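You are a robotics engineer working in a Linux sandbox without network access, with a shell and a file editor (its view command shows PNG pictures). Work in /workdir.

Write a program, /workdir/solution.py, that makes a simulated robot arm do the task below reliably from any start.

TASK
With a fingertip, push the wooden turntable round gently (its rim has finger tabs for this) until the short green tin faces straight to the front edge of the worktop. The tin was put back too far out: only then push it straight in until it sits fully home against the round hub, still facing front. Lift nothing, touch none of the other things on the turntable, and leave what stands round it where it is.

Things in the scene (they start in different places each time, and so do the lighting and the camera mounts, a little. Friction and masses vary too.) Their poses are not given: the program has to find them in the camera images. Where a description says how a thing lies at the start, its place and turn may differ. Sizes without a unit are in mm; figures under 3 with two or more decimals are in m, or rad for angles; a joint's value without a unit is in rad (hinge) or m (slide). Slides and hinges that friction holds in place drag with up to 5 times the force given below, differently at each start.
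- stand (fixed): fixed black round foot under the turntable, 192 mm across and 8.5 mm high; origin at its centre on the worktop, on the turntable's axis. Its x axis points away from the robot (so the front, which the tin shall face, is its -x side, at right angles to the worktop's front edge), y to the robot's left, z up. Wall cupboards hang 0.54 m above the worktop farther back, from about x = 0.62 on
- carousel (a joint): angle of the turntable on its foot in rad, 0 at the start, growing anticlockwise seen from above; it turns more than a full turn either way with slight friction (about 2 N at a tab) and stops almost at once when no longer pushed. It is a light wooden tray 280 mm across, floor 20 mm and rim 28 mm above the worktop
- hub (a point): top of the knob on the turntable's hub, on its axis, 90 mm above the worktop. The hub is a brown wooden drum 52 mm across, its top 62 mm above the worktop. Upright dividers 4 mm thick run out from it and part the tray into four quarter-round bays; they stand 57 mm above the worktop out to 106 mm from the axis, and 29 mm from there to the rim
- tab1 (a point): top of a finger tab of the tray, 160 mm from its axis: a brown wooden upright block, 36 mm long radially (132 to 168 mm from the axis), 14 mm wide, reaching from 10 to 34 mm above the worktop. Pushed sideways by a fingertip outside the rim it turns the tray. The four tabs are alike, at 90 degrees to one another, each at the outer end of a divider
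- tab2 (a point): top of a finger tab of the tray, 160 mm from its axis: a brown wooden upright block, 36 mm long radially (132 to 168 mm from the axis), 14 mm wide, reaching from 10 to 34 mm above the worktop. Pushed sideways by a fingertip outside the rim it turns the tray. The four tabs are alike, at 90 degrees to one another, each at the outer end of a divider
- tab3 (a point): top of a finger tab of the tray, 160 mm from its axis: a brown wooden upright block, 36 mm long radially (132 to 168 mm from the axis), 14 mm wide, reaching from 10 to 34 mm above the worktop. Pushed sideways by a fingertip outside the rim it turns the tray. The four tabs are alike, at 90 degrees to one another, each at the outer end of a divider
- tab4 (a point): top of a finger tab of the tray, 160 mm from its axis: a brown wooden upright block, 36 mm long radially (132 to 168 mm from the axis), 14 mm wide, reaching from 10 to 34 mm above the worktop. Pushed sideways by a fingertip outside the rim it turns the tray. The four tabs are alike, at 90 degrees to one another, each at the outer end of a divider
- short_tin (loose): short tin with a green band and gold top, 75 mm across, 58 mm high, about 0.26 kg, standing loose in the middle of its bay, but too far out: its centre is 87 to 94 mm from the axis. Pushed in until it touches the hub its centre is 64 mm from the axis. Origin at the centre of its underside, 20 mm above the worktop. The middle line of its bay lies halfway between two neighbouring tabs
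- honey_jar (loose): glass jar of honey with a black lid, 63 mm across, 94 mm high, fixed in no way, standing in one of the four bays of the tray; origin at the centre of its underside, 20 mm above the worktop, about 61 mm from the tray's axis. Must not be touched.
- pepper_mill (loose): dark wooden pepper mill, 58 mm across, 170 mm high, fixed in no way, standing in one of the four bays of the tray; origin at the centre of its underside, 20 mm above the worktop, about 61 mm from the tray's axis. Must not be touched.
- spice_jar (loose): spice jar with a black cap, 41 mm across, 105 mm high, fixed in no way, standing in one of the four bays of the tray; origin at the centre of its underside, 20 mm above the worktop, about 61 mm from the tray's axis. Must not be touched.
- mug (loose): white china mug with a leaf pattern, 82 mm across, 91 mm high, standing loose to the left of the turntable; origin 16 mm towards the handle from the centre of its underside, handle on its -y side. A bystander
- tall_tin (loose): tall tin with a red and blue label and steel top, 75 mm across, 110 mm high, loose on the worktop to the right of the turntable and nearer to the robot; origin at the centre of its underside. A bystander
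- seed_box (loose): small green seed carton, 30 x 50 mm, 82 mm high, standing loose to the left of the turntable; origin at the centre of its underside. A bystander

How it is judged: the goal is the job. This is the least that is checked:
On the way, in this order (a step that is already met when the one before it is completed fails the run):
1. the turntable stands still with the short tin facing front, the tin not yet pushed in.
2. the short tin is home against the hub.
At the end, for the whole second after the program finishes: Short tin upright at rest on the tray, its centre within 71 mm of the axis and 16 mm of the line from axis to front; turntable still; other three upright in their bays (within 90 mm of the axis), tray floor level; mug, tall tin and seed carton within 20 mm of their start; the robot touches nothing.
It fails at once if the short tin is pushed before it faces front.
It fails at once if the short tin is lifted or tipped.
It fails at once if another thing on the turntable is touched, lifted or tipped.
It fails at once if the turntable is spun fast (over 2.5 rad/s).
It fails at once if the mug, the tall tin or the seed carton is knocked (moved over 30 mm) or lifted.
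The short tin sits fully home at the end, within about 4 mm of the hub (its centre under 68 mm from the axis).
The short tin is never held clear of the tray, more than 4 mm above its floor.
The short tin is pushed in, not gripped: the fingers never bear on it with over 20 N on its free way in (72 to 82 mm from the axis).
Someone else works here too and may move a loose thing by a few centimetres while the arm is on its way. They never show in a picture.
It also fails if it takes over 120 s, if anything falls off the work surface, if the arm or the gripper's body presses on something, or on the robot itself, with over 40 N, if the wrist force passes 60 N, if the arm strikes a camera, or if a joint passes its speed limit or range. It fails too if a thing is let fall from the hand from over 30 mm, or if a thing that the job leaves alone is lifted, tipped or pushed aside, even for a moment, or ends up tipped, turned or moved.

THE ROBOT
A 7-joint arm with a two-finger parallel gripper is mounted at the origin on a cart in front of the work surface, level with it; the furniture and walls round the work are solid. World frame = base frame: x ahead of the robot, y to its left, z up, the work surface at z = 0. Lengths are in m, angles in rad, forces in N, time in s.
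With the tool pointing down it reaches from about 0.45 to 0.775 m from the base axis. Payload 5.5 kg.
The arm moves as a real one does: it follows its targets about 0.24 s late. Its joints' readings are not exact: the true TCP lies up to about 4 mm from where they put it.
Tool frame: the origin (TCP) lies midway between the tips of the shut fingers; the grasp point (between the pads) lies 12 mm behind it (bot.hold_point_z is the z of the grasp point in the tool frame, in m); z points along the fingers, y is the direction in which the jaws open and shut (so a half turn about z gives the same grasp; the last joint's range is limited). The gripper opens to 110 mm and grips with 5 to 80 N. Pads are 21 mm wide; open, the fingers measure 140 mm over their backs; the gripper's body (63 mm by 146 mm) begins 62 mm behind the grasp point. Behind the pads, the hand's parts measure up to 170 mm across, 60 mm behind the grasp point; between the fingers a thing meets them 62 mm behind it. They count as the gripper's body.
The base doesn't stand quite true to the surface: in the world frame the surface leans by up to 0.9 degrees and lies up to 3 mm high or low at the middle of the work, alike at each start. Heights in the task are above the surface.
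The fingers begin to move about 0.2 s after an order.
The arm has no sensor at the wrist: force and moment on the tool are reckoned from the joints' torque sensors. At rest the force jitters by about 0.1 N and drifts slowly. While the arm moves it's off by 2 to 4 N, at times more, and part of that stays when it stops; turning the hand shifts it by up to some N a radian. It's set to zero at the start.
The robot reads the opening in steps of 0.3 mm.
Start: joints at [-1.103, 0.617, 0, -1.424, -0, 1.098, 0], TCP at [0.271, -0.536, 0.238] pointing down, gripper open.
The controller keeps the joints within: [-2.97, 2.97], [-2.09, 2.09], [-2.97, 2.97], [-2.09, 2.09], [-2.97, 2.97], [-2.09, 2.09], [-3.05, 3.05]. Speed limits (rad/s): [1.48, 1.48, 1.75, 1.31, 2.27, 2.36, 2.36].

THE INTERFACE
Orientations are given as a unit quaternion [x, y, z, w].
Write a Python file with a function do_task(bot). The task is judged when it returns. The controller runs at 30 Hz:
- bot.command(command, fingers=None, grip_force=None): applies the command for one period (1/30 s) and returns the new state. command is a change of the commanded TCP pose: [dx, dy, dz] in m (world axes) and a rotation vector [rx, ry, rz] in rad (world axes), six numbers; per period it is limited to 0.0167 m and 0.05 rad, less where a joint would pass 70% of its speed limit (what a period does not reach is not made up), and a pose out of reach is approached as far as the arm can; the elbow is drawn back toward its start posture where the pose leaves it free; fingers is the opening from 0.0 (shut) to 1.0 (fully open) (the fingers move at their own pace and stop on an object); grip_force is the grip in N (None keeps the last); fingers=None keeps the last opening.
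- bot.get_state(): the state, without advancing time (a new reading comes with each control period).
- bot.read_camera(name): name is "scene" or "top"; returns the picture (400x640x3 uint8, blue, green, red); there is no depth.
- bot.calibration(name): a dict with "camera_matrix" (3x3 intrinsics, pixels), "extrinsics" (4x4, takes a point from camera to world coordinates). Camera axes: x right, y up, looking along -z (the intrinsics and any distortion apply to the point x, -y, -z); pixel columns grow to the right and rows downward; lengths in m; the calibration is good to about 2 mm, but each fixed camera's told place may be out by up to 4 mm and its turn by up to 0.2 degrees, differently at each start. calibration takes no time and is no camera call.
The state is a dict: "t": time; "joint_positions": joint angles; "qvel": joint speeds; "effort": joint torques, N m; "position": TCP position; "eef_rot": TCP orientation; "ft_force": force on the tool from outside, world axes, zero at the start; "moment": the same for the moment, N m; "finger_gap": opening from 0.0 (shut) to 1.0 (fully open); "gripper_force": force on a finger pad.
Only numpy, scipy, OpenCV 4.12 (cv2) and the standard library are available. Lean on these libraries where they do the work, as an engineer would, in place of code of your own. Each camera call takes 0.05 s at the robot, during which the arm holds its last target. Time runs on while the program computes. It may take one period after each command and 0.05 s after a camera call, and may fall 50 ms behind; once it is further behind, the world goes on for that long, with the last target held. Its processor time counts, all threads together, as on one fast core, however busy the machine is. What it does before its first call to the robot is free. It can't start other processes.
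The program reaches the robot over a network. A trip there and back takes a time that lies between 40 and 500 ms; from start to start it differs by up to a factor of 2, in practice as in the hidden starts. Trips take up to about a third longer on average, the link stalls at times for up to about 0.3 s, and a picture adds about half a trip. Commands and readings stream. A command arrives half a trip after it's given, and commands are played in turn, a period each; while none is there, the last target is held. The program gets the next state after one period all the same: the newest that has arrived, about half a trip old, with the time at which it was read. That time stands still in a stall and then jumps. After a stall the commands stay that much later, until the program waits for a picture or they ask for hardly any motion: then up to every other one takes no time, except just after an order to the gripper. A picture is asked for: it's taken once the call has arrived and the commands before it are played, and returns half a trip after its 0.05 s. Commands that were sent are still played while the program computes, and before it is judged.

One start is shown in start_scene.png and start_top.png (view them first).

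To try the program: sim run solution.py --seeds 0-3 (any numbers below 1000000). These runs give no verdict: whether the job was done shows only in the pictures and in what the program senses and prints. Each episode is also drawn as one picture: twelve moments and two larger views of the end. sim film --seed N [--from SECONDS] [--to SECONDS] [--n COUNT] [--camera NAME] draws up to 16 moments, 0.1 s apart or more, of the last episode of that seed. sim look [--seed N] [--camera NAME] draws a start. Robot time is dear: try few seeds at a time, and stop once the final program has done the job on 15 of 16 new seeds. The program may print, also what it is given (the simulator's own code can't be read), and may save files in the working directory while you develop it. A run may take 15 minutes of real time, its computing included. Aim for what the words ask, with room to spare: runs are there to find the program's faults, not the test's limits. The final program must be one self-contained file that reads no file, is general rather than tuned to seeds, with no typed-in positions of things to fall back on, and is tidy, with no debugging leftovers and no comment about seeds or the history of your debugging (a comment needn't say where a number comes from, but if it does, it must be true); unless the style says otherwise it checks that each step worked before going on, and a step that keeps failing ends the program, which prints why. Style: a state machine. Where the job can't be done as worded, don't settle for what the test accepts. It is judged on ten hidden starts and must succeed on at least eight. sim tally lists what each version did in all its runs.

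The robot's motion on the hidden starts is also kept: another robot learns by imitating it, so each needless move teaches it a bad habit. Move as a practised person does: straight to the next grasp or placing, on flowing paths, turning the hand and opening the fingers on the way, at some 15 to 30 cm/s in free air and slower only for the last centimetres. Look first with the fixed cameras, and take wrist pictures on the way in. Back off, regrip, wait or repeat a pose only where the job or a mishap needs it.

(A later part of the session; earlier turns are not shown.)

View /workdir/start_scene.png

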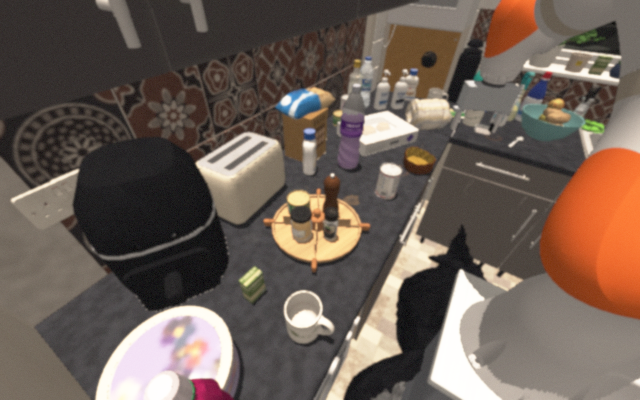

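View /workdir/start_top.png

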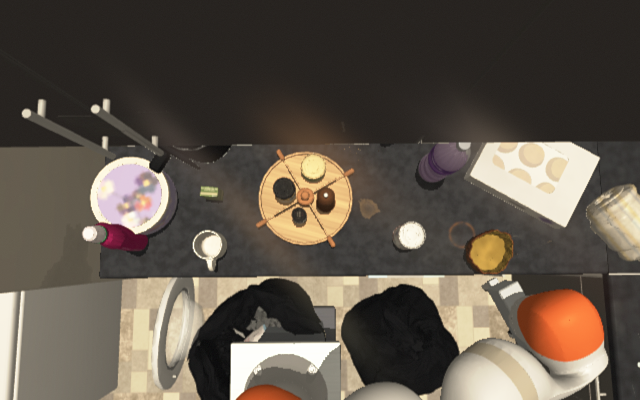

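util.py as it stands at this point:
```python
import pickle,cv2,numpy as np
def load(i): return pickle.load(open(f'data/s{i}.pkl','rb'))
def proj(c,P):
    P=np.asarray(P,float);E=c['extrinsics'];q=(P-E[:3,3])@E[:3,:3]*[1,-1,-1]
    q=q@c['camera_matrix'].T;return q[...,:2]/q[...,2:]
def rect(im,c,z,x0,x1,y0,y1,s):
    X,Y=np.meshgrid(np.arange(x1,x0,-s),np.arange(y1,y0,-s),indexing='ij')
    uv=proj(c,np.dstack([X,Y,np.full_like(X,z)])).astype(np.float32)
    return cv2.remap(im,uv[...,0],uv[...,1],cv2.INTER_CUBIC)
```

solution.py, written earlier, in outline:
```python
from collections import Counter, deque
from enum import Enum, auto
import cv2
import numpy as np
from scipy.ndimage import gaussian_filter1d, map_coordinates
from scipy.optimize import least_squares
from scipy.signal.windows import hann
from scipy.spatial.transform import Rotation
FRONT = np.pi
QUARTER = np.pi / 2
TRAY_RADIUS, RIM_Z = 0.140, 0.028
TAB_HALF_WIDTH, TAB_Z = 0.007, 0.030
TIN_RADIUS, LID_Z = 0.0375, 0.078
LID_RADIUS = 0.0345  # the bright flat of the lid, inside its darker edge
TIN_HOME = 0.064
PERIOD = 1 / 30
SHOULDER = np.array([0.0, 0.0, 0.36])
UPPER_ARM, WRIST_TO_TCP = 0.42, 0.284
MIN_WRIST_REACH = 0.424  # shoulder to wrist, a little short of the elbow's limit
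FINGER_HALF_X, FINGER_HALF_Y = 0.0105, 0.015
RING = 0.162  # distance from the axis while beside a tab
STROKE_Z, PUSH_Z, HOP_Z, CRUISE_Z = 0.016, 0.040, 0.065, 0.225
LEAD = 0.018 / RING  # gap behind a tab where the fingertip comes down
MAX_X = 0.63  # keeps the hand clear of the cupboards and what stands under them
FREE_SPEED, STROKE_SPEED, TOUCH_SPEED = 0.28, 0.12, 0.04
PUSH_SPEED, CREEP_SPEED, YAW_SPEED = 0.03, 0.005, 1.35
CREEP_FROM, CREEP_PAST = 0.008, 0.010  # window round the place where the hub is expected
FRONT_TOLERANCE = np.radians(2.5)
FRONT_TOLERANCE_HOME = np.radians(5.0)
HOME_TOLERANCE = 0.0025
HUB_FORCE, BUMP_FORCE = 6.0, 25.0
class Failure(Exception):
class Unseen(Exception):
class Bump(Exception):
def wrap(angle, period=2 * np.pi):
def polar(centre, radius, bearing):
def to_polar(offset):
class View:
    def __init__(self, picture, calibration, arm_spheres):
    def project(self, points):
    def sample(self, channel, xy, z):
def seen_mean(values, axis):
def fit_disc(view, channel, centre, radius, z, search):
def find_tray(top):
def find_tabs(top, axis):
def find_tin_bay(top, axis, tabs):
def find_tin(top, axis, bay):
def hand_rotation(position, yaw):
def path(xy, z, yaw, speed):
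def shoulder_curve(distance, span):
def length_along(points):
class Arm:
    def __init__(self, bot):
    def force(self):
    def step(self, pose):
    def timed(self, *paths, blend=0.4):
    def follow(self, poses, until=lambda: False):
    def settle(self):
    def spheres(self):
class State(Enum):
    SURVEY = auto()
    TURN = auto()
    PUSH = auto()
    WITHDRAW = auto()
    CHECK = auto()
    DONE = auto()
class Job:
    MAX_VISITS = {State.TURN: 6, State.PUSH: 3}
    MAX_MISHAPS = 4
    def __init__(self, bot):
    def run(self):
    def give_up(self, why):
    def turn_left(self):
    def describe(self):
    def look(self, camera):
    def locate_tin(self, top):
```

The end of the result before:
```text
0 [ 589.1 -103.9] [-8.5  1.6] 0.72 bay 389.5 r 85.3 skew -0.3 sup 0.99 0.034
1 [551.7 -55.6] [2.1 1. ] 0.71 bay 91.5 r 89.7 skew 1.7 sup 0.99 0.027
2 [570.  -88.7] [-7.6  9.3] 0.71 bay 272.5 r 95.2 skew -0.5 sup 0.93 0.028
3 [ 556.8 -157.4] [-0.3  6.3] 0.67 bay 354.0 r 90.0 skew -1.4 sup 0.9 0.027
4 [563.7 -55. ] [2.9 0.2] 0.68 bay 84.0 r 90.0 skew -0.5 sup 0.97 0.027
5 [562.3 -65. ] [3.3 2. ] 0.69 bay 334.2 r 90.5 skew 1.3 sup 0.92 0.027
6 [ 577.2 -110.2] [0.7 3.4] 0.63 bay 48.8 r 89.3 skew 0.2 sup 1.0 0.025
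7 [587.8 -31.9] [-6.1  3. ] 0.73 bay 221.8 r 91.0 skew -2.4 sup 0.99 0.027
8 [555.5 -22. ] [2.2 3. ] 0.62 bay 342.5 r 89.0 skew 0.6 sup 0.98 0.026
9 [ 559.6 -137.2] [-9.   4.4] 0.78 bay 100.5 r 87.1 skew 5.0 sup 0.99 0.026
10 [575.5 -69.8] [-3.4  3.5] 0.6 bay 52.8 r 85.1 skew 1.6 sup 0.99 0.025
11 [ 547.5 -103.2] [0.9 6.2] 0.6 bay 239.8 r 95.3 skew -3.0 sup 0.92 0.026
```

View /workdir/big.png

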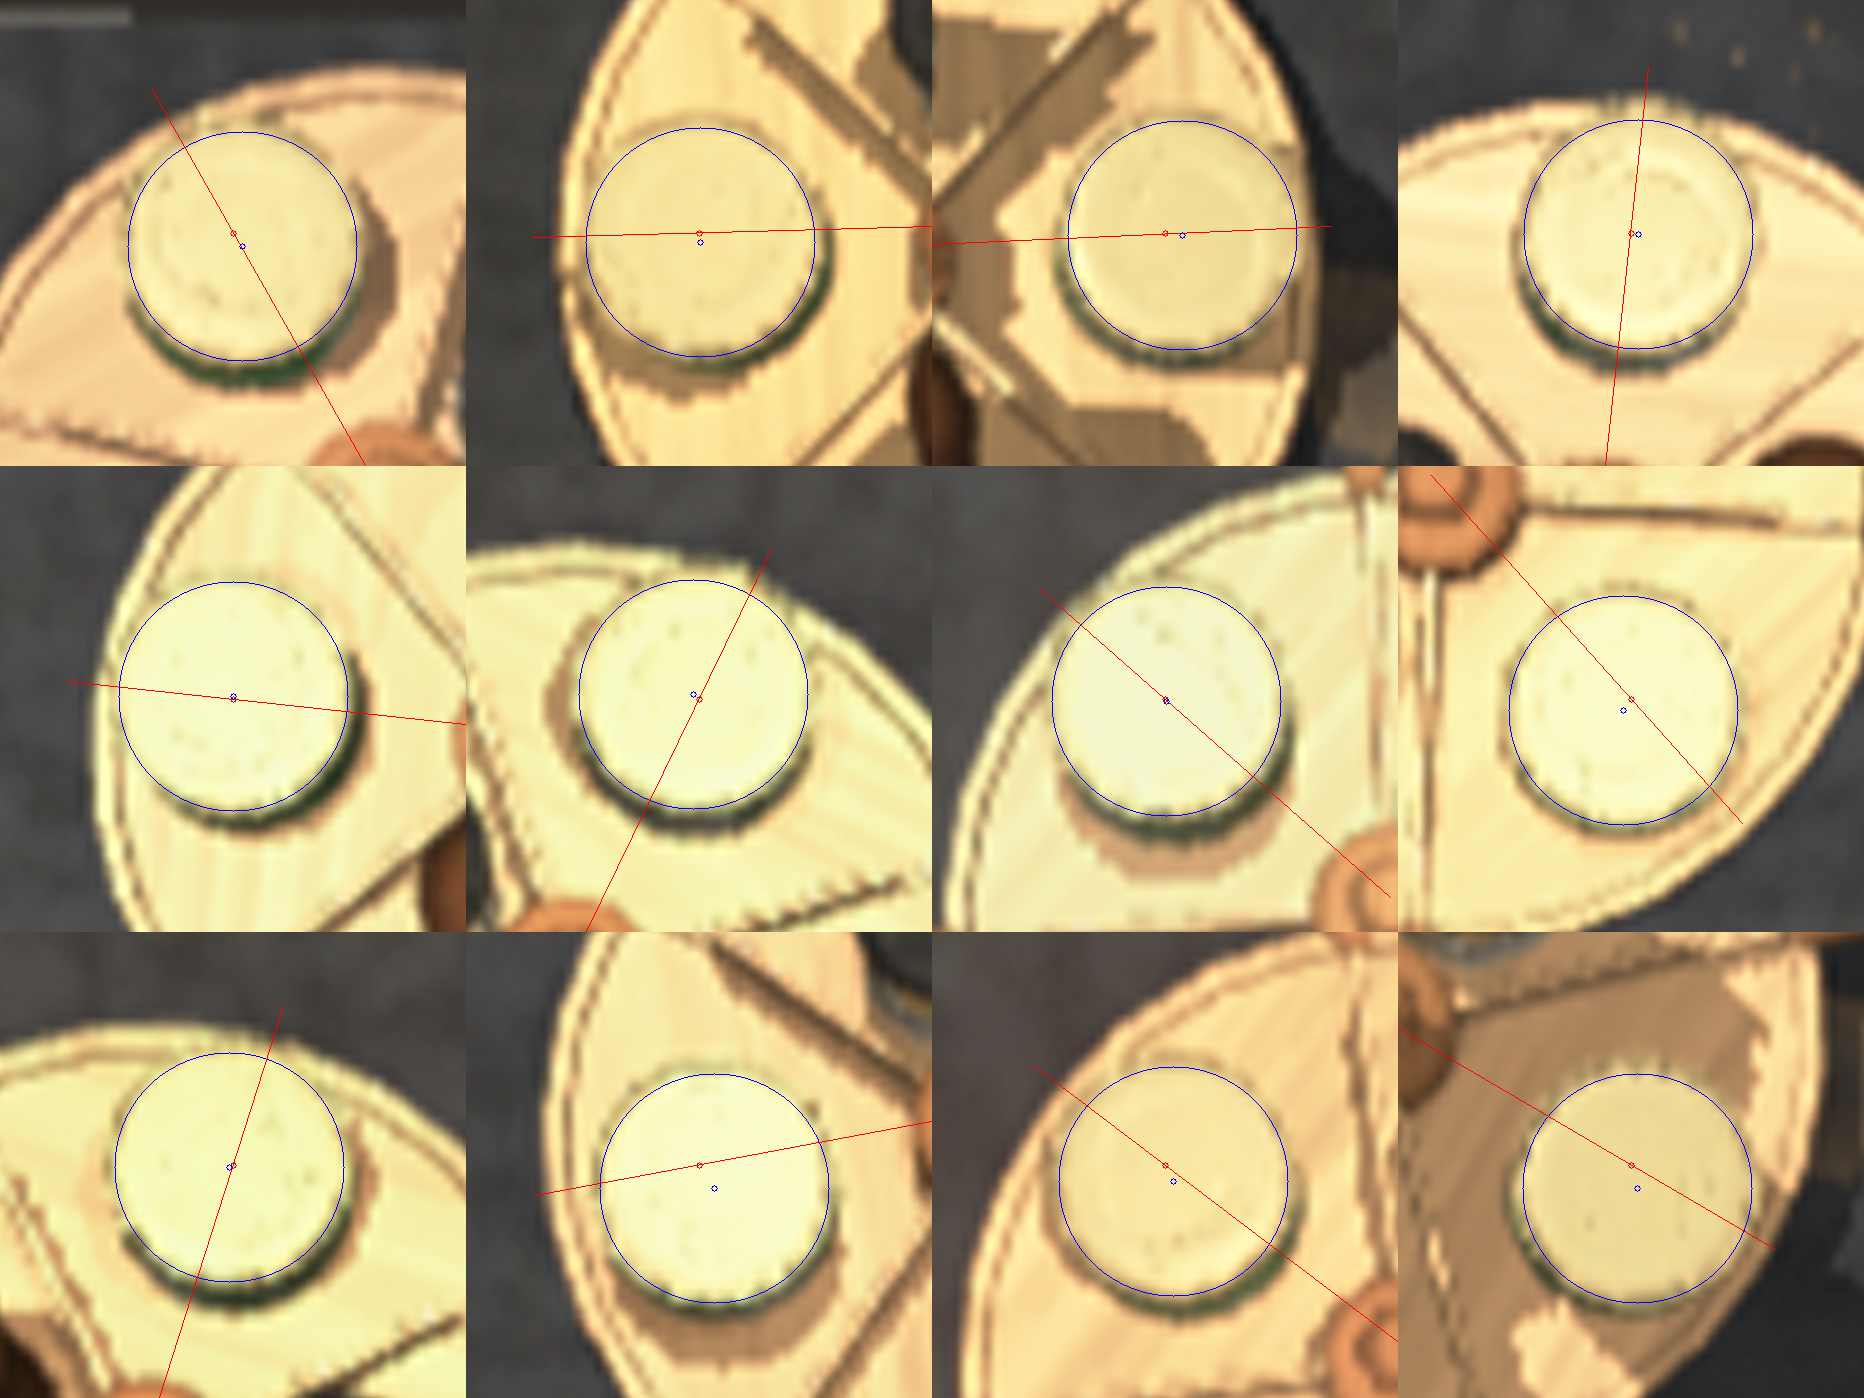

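```bash
cd /workdir; cat > wrap.txt <<'E'

_do=do_task
def do_task(bot):
    import pickle
    class B:
        def __init__(s): s.log=[];s.pics=[];s.p=np.array(bot.get_state()['position'])
        def get_state(s): return bot.get_state()
        def calibration(s,n): return bot.calibration(n)
        def command(s,c,**k):
            st=bot.command(c,**k);s.p=s.p+c[:3];s.log.append((s.p,np.array(c),st));return st
        def read_camera(s,n):
            im=bot.read_camera(n);s.pics.append((n,im,bot.calibration(n),len(s.log),job.arm.spheres(),None if job.axis is None else job.axis.copy()));return im
    b=B();job=Job(b)
    try:
        job.run();print('Done',job.describe())
    except Failure as f: print('Stopped',f)
    finally:
        k='%.5f'%bot.calibration('top')['extrinsics'][0,3];print('KEY',k)
        pickle.dump((b.log,b.pics,job.axis,job.seen_axis),open('data/r_%s.pkl'%k,'wb'))
E
cat > dev.sh <<'E'
cat solution.py wrap.txt > dev.py; sim run dev.py --seeds $1 | tee dev.log
python3 - <<'P'
import re,os
for s,k in re.findall(r'seed (\d+): .*?KEY ([\d.]+)',open('dev.log').read(),re.S): os.rename(f'data/r_{k}.pkl',f'data/r{s}.pkl')
P
E
cat > tr.py <<'E'
import sys,pickle,numpy as np
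log,pics,ax,_=pickle.load(open(f'data/r{sys.argv[1]}.pkl','rb'))
a,b,n=map(int,sys.argv[2:5])
for i,(p,c,s) in list(enumerate(log))[a:b:n]:
    o=s['position'][:2]-ax;oc=p[:2]-ax
    print(i,'%.2f'%s['t'],'cmd r %.1f az %.1f z %.1f | r %.1f az %.1f z %.1f v %.0f'%(np.hypot(*oc)*1e3,np.degrees(np.arctan2(oc[1],oc[0]))%360,p[2]*1e3,np.hypot(*o)*1e3,np.degrees(np.arctan2(o[1],o[0]))%360,s['position'][2]*1e3,np.linalg.norm(c[:3])*3e4),s['ft_force'].round(1),'q4 %.3f q7 %.2f'%tuple(s['joint_positions'][[3,6]]))
E
bash dev.sh 1; python3 tr.py 1 0 1000 4
```

```text
seed 1: ran (15.0 s)
  peaks (forces smoothed over 0.04 s; joint_speed as a share of its limit): {'wrist_N': 34.73, 'joint_speed': 0.44}
  printed:
    0.0 s: tin +86.8 deg from the front, 89.7 mm from the axis
    ahead -1.54308564038974
    7.4 s: tin +2.4 deg from the front, 94.0 mm from the axis
    13.2 s: tin +3.1 deg from the front, 64.7 mm from the axis
    Done tin +3.1 deg from the front, 64.7 mm from the axis
    KEY 0.39054
seed 1 drawn, picture: /workdir/pics/film_16_1.png
1 run
0 0.67 cmd r 556.0 az 239.2 z 237.5 | r 556.0 az 239.2 z 237.5 v 2 [-0.   0.1  0. ] q4 -1.424 q7 -0.00
4 0.76 cmd r 549.5 az 239.1 z 237.5 | r 556.0 az 239.2 z 237.5 v 98 [-0.1  0.1 -0.1] q4 -1.424 q7 -0.00
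8 0.93 cmd r 523.8 az 238.4 z 237.5 | r 556.0 az 239.2 z 237.5 v 249 [-0.2  0.2 -0. ] q4 -1.424 q7 0.00
12 1.07 cmd r 488.2 az 237.3 z 237.5 | r 555.1 az 239.2 z 237.5 v 280 [-0.3 -1.   0.1] q4 -1.426 q7 0.00
16 1.19 cmd r 452.3 az 236.1 z 237.5 | r 548.5 az 239.1 z 237.5 v 280 [-0.  -0.4  1. ] q4 -1.443 q7 0.01
20 1.33 cmd r 416.6 az 234.7 z 237.5 | r 527.0 az 238.5 z 237.6 v 280 [ 0.7 -1.9  1.7] q4 -1.496 q7 0.03
24 1.45 cmd r 381.2 az 232.9 z 237.5 | r 501.0 az 237.9 z 237.7 v 280 [ 0.6  0.3 -0.5] q4 -1.556 q7 0.06
28 1.57 cmd r 346.3 az 230.9 z 237.5 | r 469.4 az 236.9 z 237.8 v 280 [ 0.8  1.2 -0.5] q4 -1.624 q7 0.09
32 1.72 cmd r 311.9 az 228.3 z 237.5 | r 432.0 az 235.5 z 237.8 v 280 [ 0.1  0.6 -0.2] q4 -1.698 q7 0.14
36 1.87 cmd r 278.3 az 225.2 z 237.5 | r 392.2 az 233.8 z 237.8 v 280 [1.  0.8 0.4] q4 -1.768 q7 0.20
40 2.01 cmd r 245.7 az 221.2 z 237.5 | r 354.9 az 231.7 z 237.8 v 280 [1.  1.6 0.5] q4 -1.827 q7 0.26
44 2.09 cmd r 214.8 az 216.0 z 237.5 | r 333.2 az 230.3 z 237.8 v 280 [ 1.   1.2 -1.5] q4 -1.857 q7 0.30
48 2.27 cmd r 186.1 az 209.1 z 237.5 | r 288.4 az 226.6 z 237.7 v 280 [ 0.8  1.4 -0.5] q4 -1.910 q7 0.39
52 2.39 cmd r 161.1 az 199.9 z 237.5 | r 257.4 az 223.2 z 237.6 v 280 [ 2.2  2.5 -0. ] q4 -1.939 q7 0.46
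56 2.53 cmd r 141.6 az 187.8 z 237.5 | r 223.8 az 218.2 z 237.6 v 280 [-0.2  0.9 -1.1] q4 -1.962 q7 0.54
60 2.67 cmd r 130.1 az 172.8 z 237.2 | r 194.2 az 212.0 z 237.5 v 279 [ 0.1  0.4 -0.5] q4 -1.976 q7 0.62
64 2.79 cmd r 128.7 az 156.8 z 231.7 | r 169.2 az 204.3 z 237.5 v 271 [ 0.5  3.4 -1.2] q4 -1.980 q7 0.70
68 2.93 cmd r 135.3 az 143.7 z 213.5 | r 145.9 az 192.7 z 237.5 v 272 [-0.1  1.6  0.6] q4 -1.975 q7 0.78
72 3.07 cmd r 144.4 az 135.0 z 184.9 | r 132.0 az 179.3 z 236.8 v 277 [0.1 2.3 1.4] q4 -1.964 q7 0.86
76 3.20 cmd r 152.6 az 129.6 z 151.6 | r 126.4 az 164.3 z 232.0 v 279 [1.6 1.3 2.4] q4 -1.949 q7 0.94
80 3.33 cmd r 159.1 az 126.1 z 116.7 | r 128.9 az 151.1 z 219.3 v 271 [0.6 2.9 1.7] q4 -1.938 q7 1.00
84 3.47 cmd r 163.2 az 124.2 z 84.7 | r 137.0 az 139.7 z 194.9 v 225 [2.1 2.2 1.2] q4 -1.932 q7 1.06
88 3.59 cmd r 165.4 az 123.3 z 60.0 | r 145.3 az 132.9 z 167.3 v 164 [ 2.4  2.8 -0.5] q4 -1.929 q7 1.11
92 3.73 cmd r 166.4 az 122.9 z 42.2 | r 153.6 az 128.0 z 132.5 v 118 [ 2.2  2.9 -1.1] q4 -1.927 q7 1.15
96 3.86 cmd r 166.7 az 122.7 z 29.5 | r 159.1 az 125.4 z 102.7 v 84 [0.8 1.4 0.4] q4 -1.924 q7 1.18
100 3.99 cmd r 166.9 az 122.8 z 20.7 | r 162.9 az 123.9 z 75.5 v 55 [-0.4  1.4 -1.2] q4 -1.920 q7 1.20
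104 4.12 cmd r 166.9 az 123.7 z 16.6 | r 165.1 az 123.1 z 54.2 v 33 [ 1.6  0.8 -1.3] q4 -1.915 q7 1.21
108 4.26 cmd r 166.9 az 125.4 z 16.0 | r 166.1 az 122.8 z 38.4 v 40 [1.2 1.2 0.1] q4 -1.911 q7 1.21
112 4.38 cmd r 166.9 az 127.2 z 16.0 | r 166.6 az 122.8 z 27.8 v 40 [-0.7  3.2 -2.1] q4 -1.908 q7 1.21
116 4.53 cmd r 166.9 az 129.2 z 16.0 | r 166.8 az 123.5 z 20.5 v 46 [ 1.2  1.1 -2.4] q4 -1.911 q7 1.20
120 4.66 cmd r 166.9 az 131.8 z 16.0 | r 166.9 az 124.7 z 17.6 v 65 [ 0.4  1.4 -0.1] q4 -1.920 q7 1.18
124 4.79 cmd r 166.8 az 135.6 z 16.0 | r 166.8 az 126.3 z 16.5 v 94 [2.1 2.8 0.6] q4 -1.932 q7 1.15
128 4.93 cmd r 166.7 az 140.6 z 16.0 | r 166.8 az 128.4 z 16.2 v 116 [ 0.9  1.4 -0.1] q4 -1.948 q7 1.12
132 5.07 cmd r 166.6 az 146.1 z 16.0 | r 166.7 az 130.7 z 16.1 v 120 [ 4.1  9.4 -2.5] q4 -1.965 q7 1.08
136 5.18 cmd r 166.5 az 151.6 z 16.0 | r 166.7 az 133.6 z 16.0 v 120 [ 0.2 12.3 -0.5] q4 -1.985 q7 1.04
140 5.34 cmd r 166.4 az 157.1 z 16.0 | r 166.4 az 138.9 z 15.9 v 120 [-0.2 11.3 -1.6] q4 -2.017 q7 0.96
144 5.47 cmd r 166.3 az 162.6 z 16.0 | r 166.2 az 143.7 z 15.9 v 120 [-0.3 10.9 -3.2] q4 -2.037 q7 0.88
148 5.59 cmd r 166.1 az 168.1 z 16.0 | r 166.0 az 148.7 z 15.8 v 120 [-2.6 11.7 -4. ] q4 -2.048 q7 0.78
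152 5.72 cmd r 165.9 az 173.6 z 16.0 | r 165.9 az 154.1 z 15.8 v 120 [-0.7 11.4 -3.5] q4 -2.053 q7 0.68
156 5.88 cmd r 165.6 az 179.1 z 16.0 | r 165.8 az 160.3 z 15.8 v 120 [-2.4 12.1 -4. ] q4 -2.055 q7 0.55
160 6.00 cmd r 165.4 az 184.6 z 16.0 | r 165.6 az 165.4 z 15.8 v 120 [-4.4 10.2 -2.4] q4 -2.055 q7 0.44
164 6.12 cmd r 165.1 az 190.2 z 16.0 | r 165.5 az 170.6 z 15.8 v 120 [-4.9 11.4 -2.4] q4 -2.056 q7 0.33
168 6.27 cmd r 164.8 az 195.7 z 16.0 | r 165.4 az 176.5 z 15.8 v 120 [-7.9 10.9 -0.4] q4 -2.056 q7 0.20
172 6.40 cmd r 164.5 az 201.3 z 16.0 | r 165.1 az 182.0 z 15.8 v 118 [-7.1 10.6  1. ] q4 -2.056 q7 0.09
176 6.53 cmd r 164.3 az 206.4 z 16.0 | r 164.7 az 187.5 z 15.8 v 103 [-3.5 10.5 -1.6] q4 -2.056 q7 -0.03
180 6.65 cmd r 164.1 az 210.4 z 16.0 | r 164.3 az 192.3 z 15.8 v 74 [-2.9 11.7 -1.9] q4 -2.055 q7 -0.12
184 6.80 cmd r 164.0 az 213.0 z 16.0 | r 164.0 az 198.5 z 15.8 v 46 [-1.1 10.8 -4.5] q4 -2.050 q7 -0.23
188 6.93 cmd r 164.0 az 214.2 z 16.0 | r 163.8 az 203.6 z 15.8 v 14 [-1.  10.6 -5.3] q4 -2.036 q7 -0.34
192 7.07 cmd r 164.0 az 214.4 z 16.0 | r 163.7 az 207.9 z 15.8 v 0 [-2.1  8.2 -5.6] q4 -2.017 q7 -0.43
196 7.20 cmd r 164.0 az 214.4 z 16.0 | r 163.7 az 211.1 z 15.8 v 0 [-1.5 10.5 -5.5] q4 -2.000 q7 -0.50
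200 7.33 cmd r 164.0 az 214.4 z 16.0 | r 163.8 az 212.9 z 15.8 v 0 [-1.4 12.3 -3.8] q4 -1.989 q7 -0.55
204 7.81 cmd r 163.9 az 214.0 z 16.4 | r 163.8 az 214.2 z 15.9 v 21 [-0.4 13.4 -2.9] q4 -1.982 q7 -0.59
208 7.93 cmd r 163.4 az 210.5 z 20.4 | r 163.8 az 214.2 z 15.9 v 125 [-0.5 13.1 -2.5] q4 -1.982 q7 -0.59
212 8.04 cmd r 162.8 az 203.0 z 29.0 | r 163.8 az 214.2 z 15.9 v 189 [-0.4 12.6 -2.2] q4 -1.982 q7 -0.59
216 8.20 cmd r 162.4 az 194.7 z 36.9 | r 164.0 az 213.8 z 16.6 v 179 [1.2 5.4 0.7] q4 -1.985 q7 -0.58
220 8.31 cmd r 162.1 az 187.2 z 39.8 | r 163.5 az 211.8 z 18.9 v 149 [ 1.2  3.1 -0.8] q4 -1.998 q7 -0.55
224 8.47 cmd r 161.8 az 181.4 z 40.0 | r 162.3 az 204.9 z 26.5 v 105 [1.  5.2 0.9] q4 -2.030 q7 -0.42
228 8.59 cmd r 158.8 az 178.3 z 40.0 | r 161.4 az 198.6 z 32.5 v 56 [1.1 5.5 0.8] q4 -2.044 q7 -0.31
232 8.74 cmd r 151.9 az 177.6 z 40.0 | r 160.8 az 190.5 z 37.2 v 53 [3.  5.4 0. ] q4 -2.052 q7 -0.15
236 8.87 cmd r 146.4 az 177.6 z 40.0 | r 160.5 az 184.7 z 38.8 v 34 [0.5 5.3 0.9] q4 -2.054 q7 -0.04
240 8.99 cmd r 142.4 az 177.6 z 40.0 | r 158.7 az 180.9 z 39.5 v 30 [ 1.9  5.8 -1.2] q4 -2.055 q7 0.04
244 9.12 cmd r 138.4 az 177.6 z 40.0 | r 154.3 az 178.8 z 39.8 v 30 [1.2 2.4 0.7] q4 -2.055 q7 0.09
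248 9.28 cmd r 134.4 az 177.6 z 40.0 | r 148.7 az 178.0 z 39.9 v 30 [ 0.9  5.1 -1.4] q4 -2.055 q7 0.11
252 9.41 cmd r 130.4 az 177.6 z 40.0 | r 144.3 az 177.7 z 40.0 v 30 [ 1.1  4.6 -1. ] q4 -2.054 q7 0.11
256 9.55 cmd r 126.4 az 177.6 z 40.0 | r 139.9 az 177.6 z 40.0 v 30 [1.6 4.6 0.1] q4 -2.051 q7 0.11
260 9.66 cmd r 122.5 az 177.6 z 40.0 | r 136.6 az 177.6 z 40.0 v 27 [2.  4.2 0.9] q4 -2.047 q7 0.11
264 9.77 cmd r 120.0 az 177.6 z 40.0 | r 133.3 az 177.6 z 40.0 v 13 [-0.1  4.5  1.3] q4 -2.042 q7 0.11
268 9.90 cmd r 119.1 az 177.6 z 40.0 | r 129.3 az 177.6 z 40.0 v 5 [-1.1  4.5 -1. ] q4 -2.034 q7 0.11
272 10.07 cmd r 118.4 az 177.6 z 40.0 | r 124.5 az 177.6 z 40.0 v 5 [ 1.1  3.3 -0.8] q4 -2.022 q7 0.10
276 10.21 cmd r 117.7 az 177.6 z 40.0 | r 121.6 az 177.6 z 40.0 v 5 [ 2.9  2.7 -0.7] q4 -2.014 q7 0.10
280 10.35 cmd r 117.1 az 177.6 z 40.0 | r 119.9 az 177.6 z 40.0 v 5 [ 1.9  2.8 -0.3] q4 -2.010 q7 0.09
284 10.45 cmd r 116.4 az 177.6 z 40.0 | r 119.1 az 177.6 z 40.0 v 5 [2.3 3.4 0.3] q4 -2.007 q7 0.09
288 10.60 cmd r 115.7 az 177.6 z 40.0 | r 118.2 az 177.6 z 40.0 v 5 [ 2.7  4.2 -0.4] q4 -2.005 q7 0.09
292 10.73 cmd r 115.1 az 177.6 z 40.0 | r 117.5 az 177.6 z 40.0 v 5 [ 2.7  3.6 -0.2] q4 -2.003 q7 0.08
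296 10.87 cmd r 114.4 az 177.6 z 40.0 | r 116.8 az 177.6 z 40.0 v 5 [3.2 3.9 0.2] q4 -2.001 q7 0.08
300 11.01 cmd r 113.7 az 177.6 z 40.0 | r 116.1 az 177.6 z 40.0 v 5 [ 3.3  4.  -0.2] q4 -1.999 q7 0.08
304 11.14 cmd r 113.1 az 177.6 z 40.0 | r 115.4 az 177.6 z 40.0 v 5 [ 3.1  4.1 -1. ] q4 -1.997 q7 0.07
308 11.27 cmd r 112.4 az 177.6 z 40.0 | r 114.8 az 177.6 z 40.0 v 5 [ 2.6  3.4 -0.8] q4 -1.995 q7 0.07
312 11.41 cmd r 111.7 az 177.6 z 40.0 | r 114.1 az 177.6 z 40.0 v 5 [ 2.9  3.4 -0.3] q4 -1.993 q7 0.07
316 11.55 cmd r 111.1 az 177.6 z 40.0 | r 113.5 az 177.6 z 40.0 v 5 [-0.1  3.4  1.8] q4 -1.991 q7 0.06
320 11.63 cmd r 110.4 az 177.6 z 40.0 | r 113.4 az 177.6 z 39.9 v 5 [-4.4  3.6  5.2] q4 -1.990 q7 0.06
324 11.80 cmd r 112.7 az 177.7 z 40.8 | r 113.3 az 177.6 z 39.9 v 42 [-13.3   3.9  12.3] q4 -1.988 q7 0.05
328 11.93 cmd r 124.6 az 179.8 z 48.1 | r 113.1 az 177.6 z 39.8 v 152 [-19.5   3.9  18. ] q4 -1.987 q7 0.05
332 12.07 cmd r 140.3 az 185.9 z 68.2 | r 113.1 az 177.6 z 39.8 v 254 [-23.2   4.   20.8] q4 -1.986 q7 0.05
336 12.21 cmd r 154.1 az 193.7 z 95.5 | r 113.9 az 177.9 z 41.0 v 279 [ 4.7  3.4 -1.3] q4 -1.992 q7 0.05
340 12.32 cmd r 166.8 az 201.2 z 123.5 | r 119.6 az 179.2 z 45.6 v 280 [ 2.6  3.8 -1.2] q4 -2.009 q7 0.04
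344 12.47 cmd r 180.2 az 208.1 z 151.6 | r 133.6 az 184.7 z 62.9 v 280 [ 2.3  6.  -0.5] q4 -2.036 q7 -0.00
348 12.60 cmd r 194.6 az 214.2 z 179.5 | r 145.3 az 191.1 z 84.0 v 280 [ 0.9  5.1 -0.2] q4 -2.047 q7 -0.06
352 12.70 cmd r 210.0 az 219.6 z 207.0 | r 154.6 az 196.6 z 103.2 v 265 [ 1.   4.6 -0.6] q4 -2.050 q7 -0.11
356 12.88 cmd r 219.8 az 222.5 z 223.5 | r 171.9 az 205.7 z 138.7 v 88 [ 1.   3.8 -0.3] q4 -2.042 q7 -0.20
360 13.01 cmd r 220.8 az 222.8 z 225.0 | r 186.2 az 212.1 z 166.2 v 0 [1.6 1.5 1.5] q4 -2.017 q7 -0.27
364 13.14 cmd r 220.8 az 222.8 z 225.0 | r 201.0 az 217.5 z 192.7 v 0 [1.2 2.6 0.9] q4 -1.980 q7 -0.33
368 13.25 cmd r 220.8 az 222.8 z 225.0 | r 210.6 az 220.4 z 208.8 v 0 [4.  5.  2.4] q4 -1.953 q7 -0.37
```

```bash
cd /workdir; cat > pv.py <<'E'
import sys
from util import *
import solution as S
rows=[]
for sd in sys.argv[1:]:
    log,pics,ax,seen=pickle.load(open(f'data/r{sd}.pkl','rb'));o=[]
    for n,im,c,k,sp,_ in pics:
        if n!='top':continue
        v=S.View(im,c,sp);im=im.copy();m=np.isnan(v.red);im[m]=im[m]*.7+[60,0,0]
        s=.0012;r=rect(im,c,.078,seen[0]-.22,seen[0]+.2,seen[1]-.24,seen[1]+.24,s)[:350,:400].copy()
        try:
            tb=S.find_tabs(v,seen);bay=S.find_tin_bay(v,seen,tb) if not o else np.pi+S.wrap(tb+np.pi/4,np.pi/2);t=S.find_tin(v,seen,bay)
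            if t is not None: cv2.circle(r,(int((.24-t[1])/s),int((.2-t[0])/s)),int(.0345/s),(0,0,255),1)
        except S.Unseen: pass
        o.append(r)
    rows.append(np.hstack((o+[o[0]*0]*5)[:5]))
cv2.imwrite('big.png',np.vstack(rows))
E
python3 pv.py 1;  python3 tr.py 1 310 340 1
```

View /workdir/big.png

View /workdir/pics/film_16_1.png

```text
310 11.33 cmd r 112.1 az 177.6 z 40.0 | r 114.5 az 177.6 z 40.0 v 5 [ 2.8  3.3 -0.5] q4 -1.994 q7 0.07
311 11.37 cmd r 111.9 az 177.6 z 40.0 | r 114.3 az 177.6 z 40.0 v 5 [ 3.1  3.4 -0.5] q4 -1.994 q7 0.07
312 11.41 cmd r 111.7 az 177.6 z 40.0 | r 114.1 az 177.6 z 40.0 v 5 [ 2.9  3.4 -0.3] q4 -1.993 q7 0.07
313 11.44 cmd r 111.6 az 177.6 z 40.0 | r 113.9 az 177.6 z 40.0 v 5 [ 2.8  3.  -0.5] q4 -1.993 q7 0.06
314 11.47 cmd r 111.4 az 177.6 z 40.0 | r 113.8 az 177.6 z 40.0 v 5 [ 3.1  3.1 -0.2] q4 -1.992 q7 0.06
315 11.50 cmd r 111.2 az 177.6 z 40.0 | r 113.6 az 177.6 z 40.0 v 5 [ 3.  3. -0.] q4 -1.992 q7 0.06
316 11.55 cmd r 111.1 az 177.6 z 40.0 | r 113.5 az 177.6 z 40.0 v 5 [-0.1  3.4  1.8] q4 -1.991 q7 0.06
317 11.58 cmd r 110.9 az 177.6 z 40.0 | r 113.5 az 177.6 z 39.9 v 5 [-1.6  3.5  3.2] q4 -1.991 q7 0.06
318 11.62 cmd r 110.7 az 177.6 z 40.0 | r 113.5 az 177.6 z 39.9 v 5 [-3.7  3.5  4.5] q4 -1.991 q7 0.06
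319 11.63 cmd r 110.6 az 177.6 z 40.0 | r 113.4 az 177.6 z 39.9 v 5 [-4.4  3.6  5.2] q4 -1.990 q7 0.06
320 11.63 cmd r 110.4 az 177.6 z 40.0 | r 113.4 az 177.6 z 39.9 v 5 [-4.4  3.6  5.2] q4 -1.990 q7 0.06
321 11.67 cmd r 110.5 az 177.6 z 40.0 | r 113.4 az 177.6 z 39.9 v 2 [-6.1  3.4  6.7] q4 -1.990 q7 0.06
322 11.74 cmd r 110.7 az 177.6 z 40.1 | r 113.3 az 177.6 z 39.9 v 8 [-9.9  3.8  9.8] q4 -1.989 q7 0.06
323 11.77 cmd r 111.4 az 177.7 z 40.3 | r 113.3 az 177.6 z 39.9 v 22 [-11.3   4.   10.7] q4 -1.989 q7 0.06
324 11.80 cmd r 112.7 az 177.7 z 40.8 | r 113.3 az 177.6 z 39.9 v 42 [-13.3   3.9  12.3] q4 -1.988 q7 0.05
325 11.85 cmd r 114.8 az 178.0 z 41.7 | r 113.2 az 177.6 z 39.9 v 68 [-15.9   3.6  14.9] q4 -1.988 q7 0.05
326 11.88 cmd r 117.5 az 178.3 z 43.1 | r 113.2 az 177.6 z 39.8 v 96 [-17.4   3.9  16.1] q4 -1.988 q7 0.05
327 11.89 cmd r 120.9 az 178.9 z 45.2 | r 113.2 az 177.6 z 39.8 v 124 [-17.8   3.9  16.5] q4 -1.987 q7 0.05
328 11.93 cmd r 124.6 az 179.8 z 48.1 | r 113.1 az 177.6 z 39.8 v 152 [-19.5   3.9  18. ] q4 -1.987 q7 0.05
329 11.97 cmd r 128.5 az 180.9 z 51.9 | r 113.1 az 177.6 z 39.8 v 181 [-22.1   4.   20.5] q4 -1.986 q7 0.05
330 12.01 cmd r 132.5 az 182.4 z 56.6 | r 113.1 az 177.6 z 39.8 v 208 [-23.4   4.   21.6] q4 -1.986 q7 0.05
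331 12.03 cmd r 136.4 az 184.0 z 62.0 | r 113.1 az 177.6 z 39.8 v 234 [-23.9   4.   22.1] q4 -1.986 q7 0.05
332 12.07 cmd r 140.3 az 185.9 z 68.2 | r 113.1 az 177.6 z 39.8 v 254 [-23.2   4.   20.8] q4 -1.986 q7 0.05
333 12.08 cmd r 144.0 az 187.8 z 74.7 | r 113.1 az 177.6 z 39.8 v 268 [-22.    4.1  18.9] q4 -1.986 q7 0.05
334 12.12 cmd r 147.5 az 189.8 z 81.5 | r 113.1 az 177.6 z 39.9 v 275 [-16.6   4.7  11. ] q4 -1.986 q7 0.05
335 12.18 cmd r 150.9 az 191.8 z 88.5 | r 113.5 az 177.7 z 40.4 v 279 [-1.2  3.  -2.4] q4 -1.989 q7 0.05
336 12.21 cmd r 154.1 az 193.7 z 95.5 | r 113.9 az 177.9 z 41.0 v 279 [ 4.7  3.4 -1.3] q4 -1.992 q7 0.05
337 12.24 cmd r 157.3 az 195.7 z 102.5 | r 115.0 az 178.1 z 42.0 v 280 [ 3.7  4.6 -1. ] q4 -1.996 q7 0.04
338 12.27 cmd r 160.5 az 197.6 z 109.5 | r 116.2 az 178.4 z 42.9 v 280 [ 3.2  4.3 -0.7] q4 -1.999 q7 0.04
339 12.28 cmd r 163.6 az 199.4 z 116.5 | r 117.3 az 178.6 z 43.7 v 280 [2.2 4.8 0.1] q4 -2.002 q7 0.04
```

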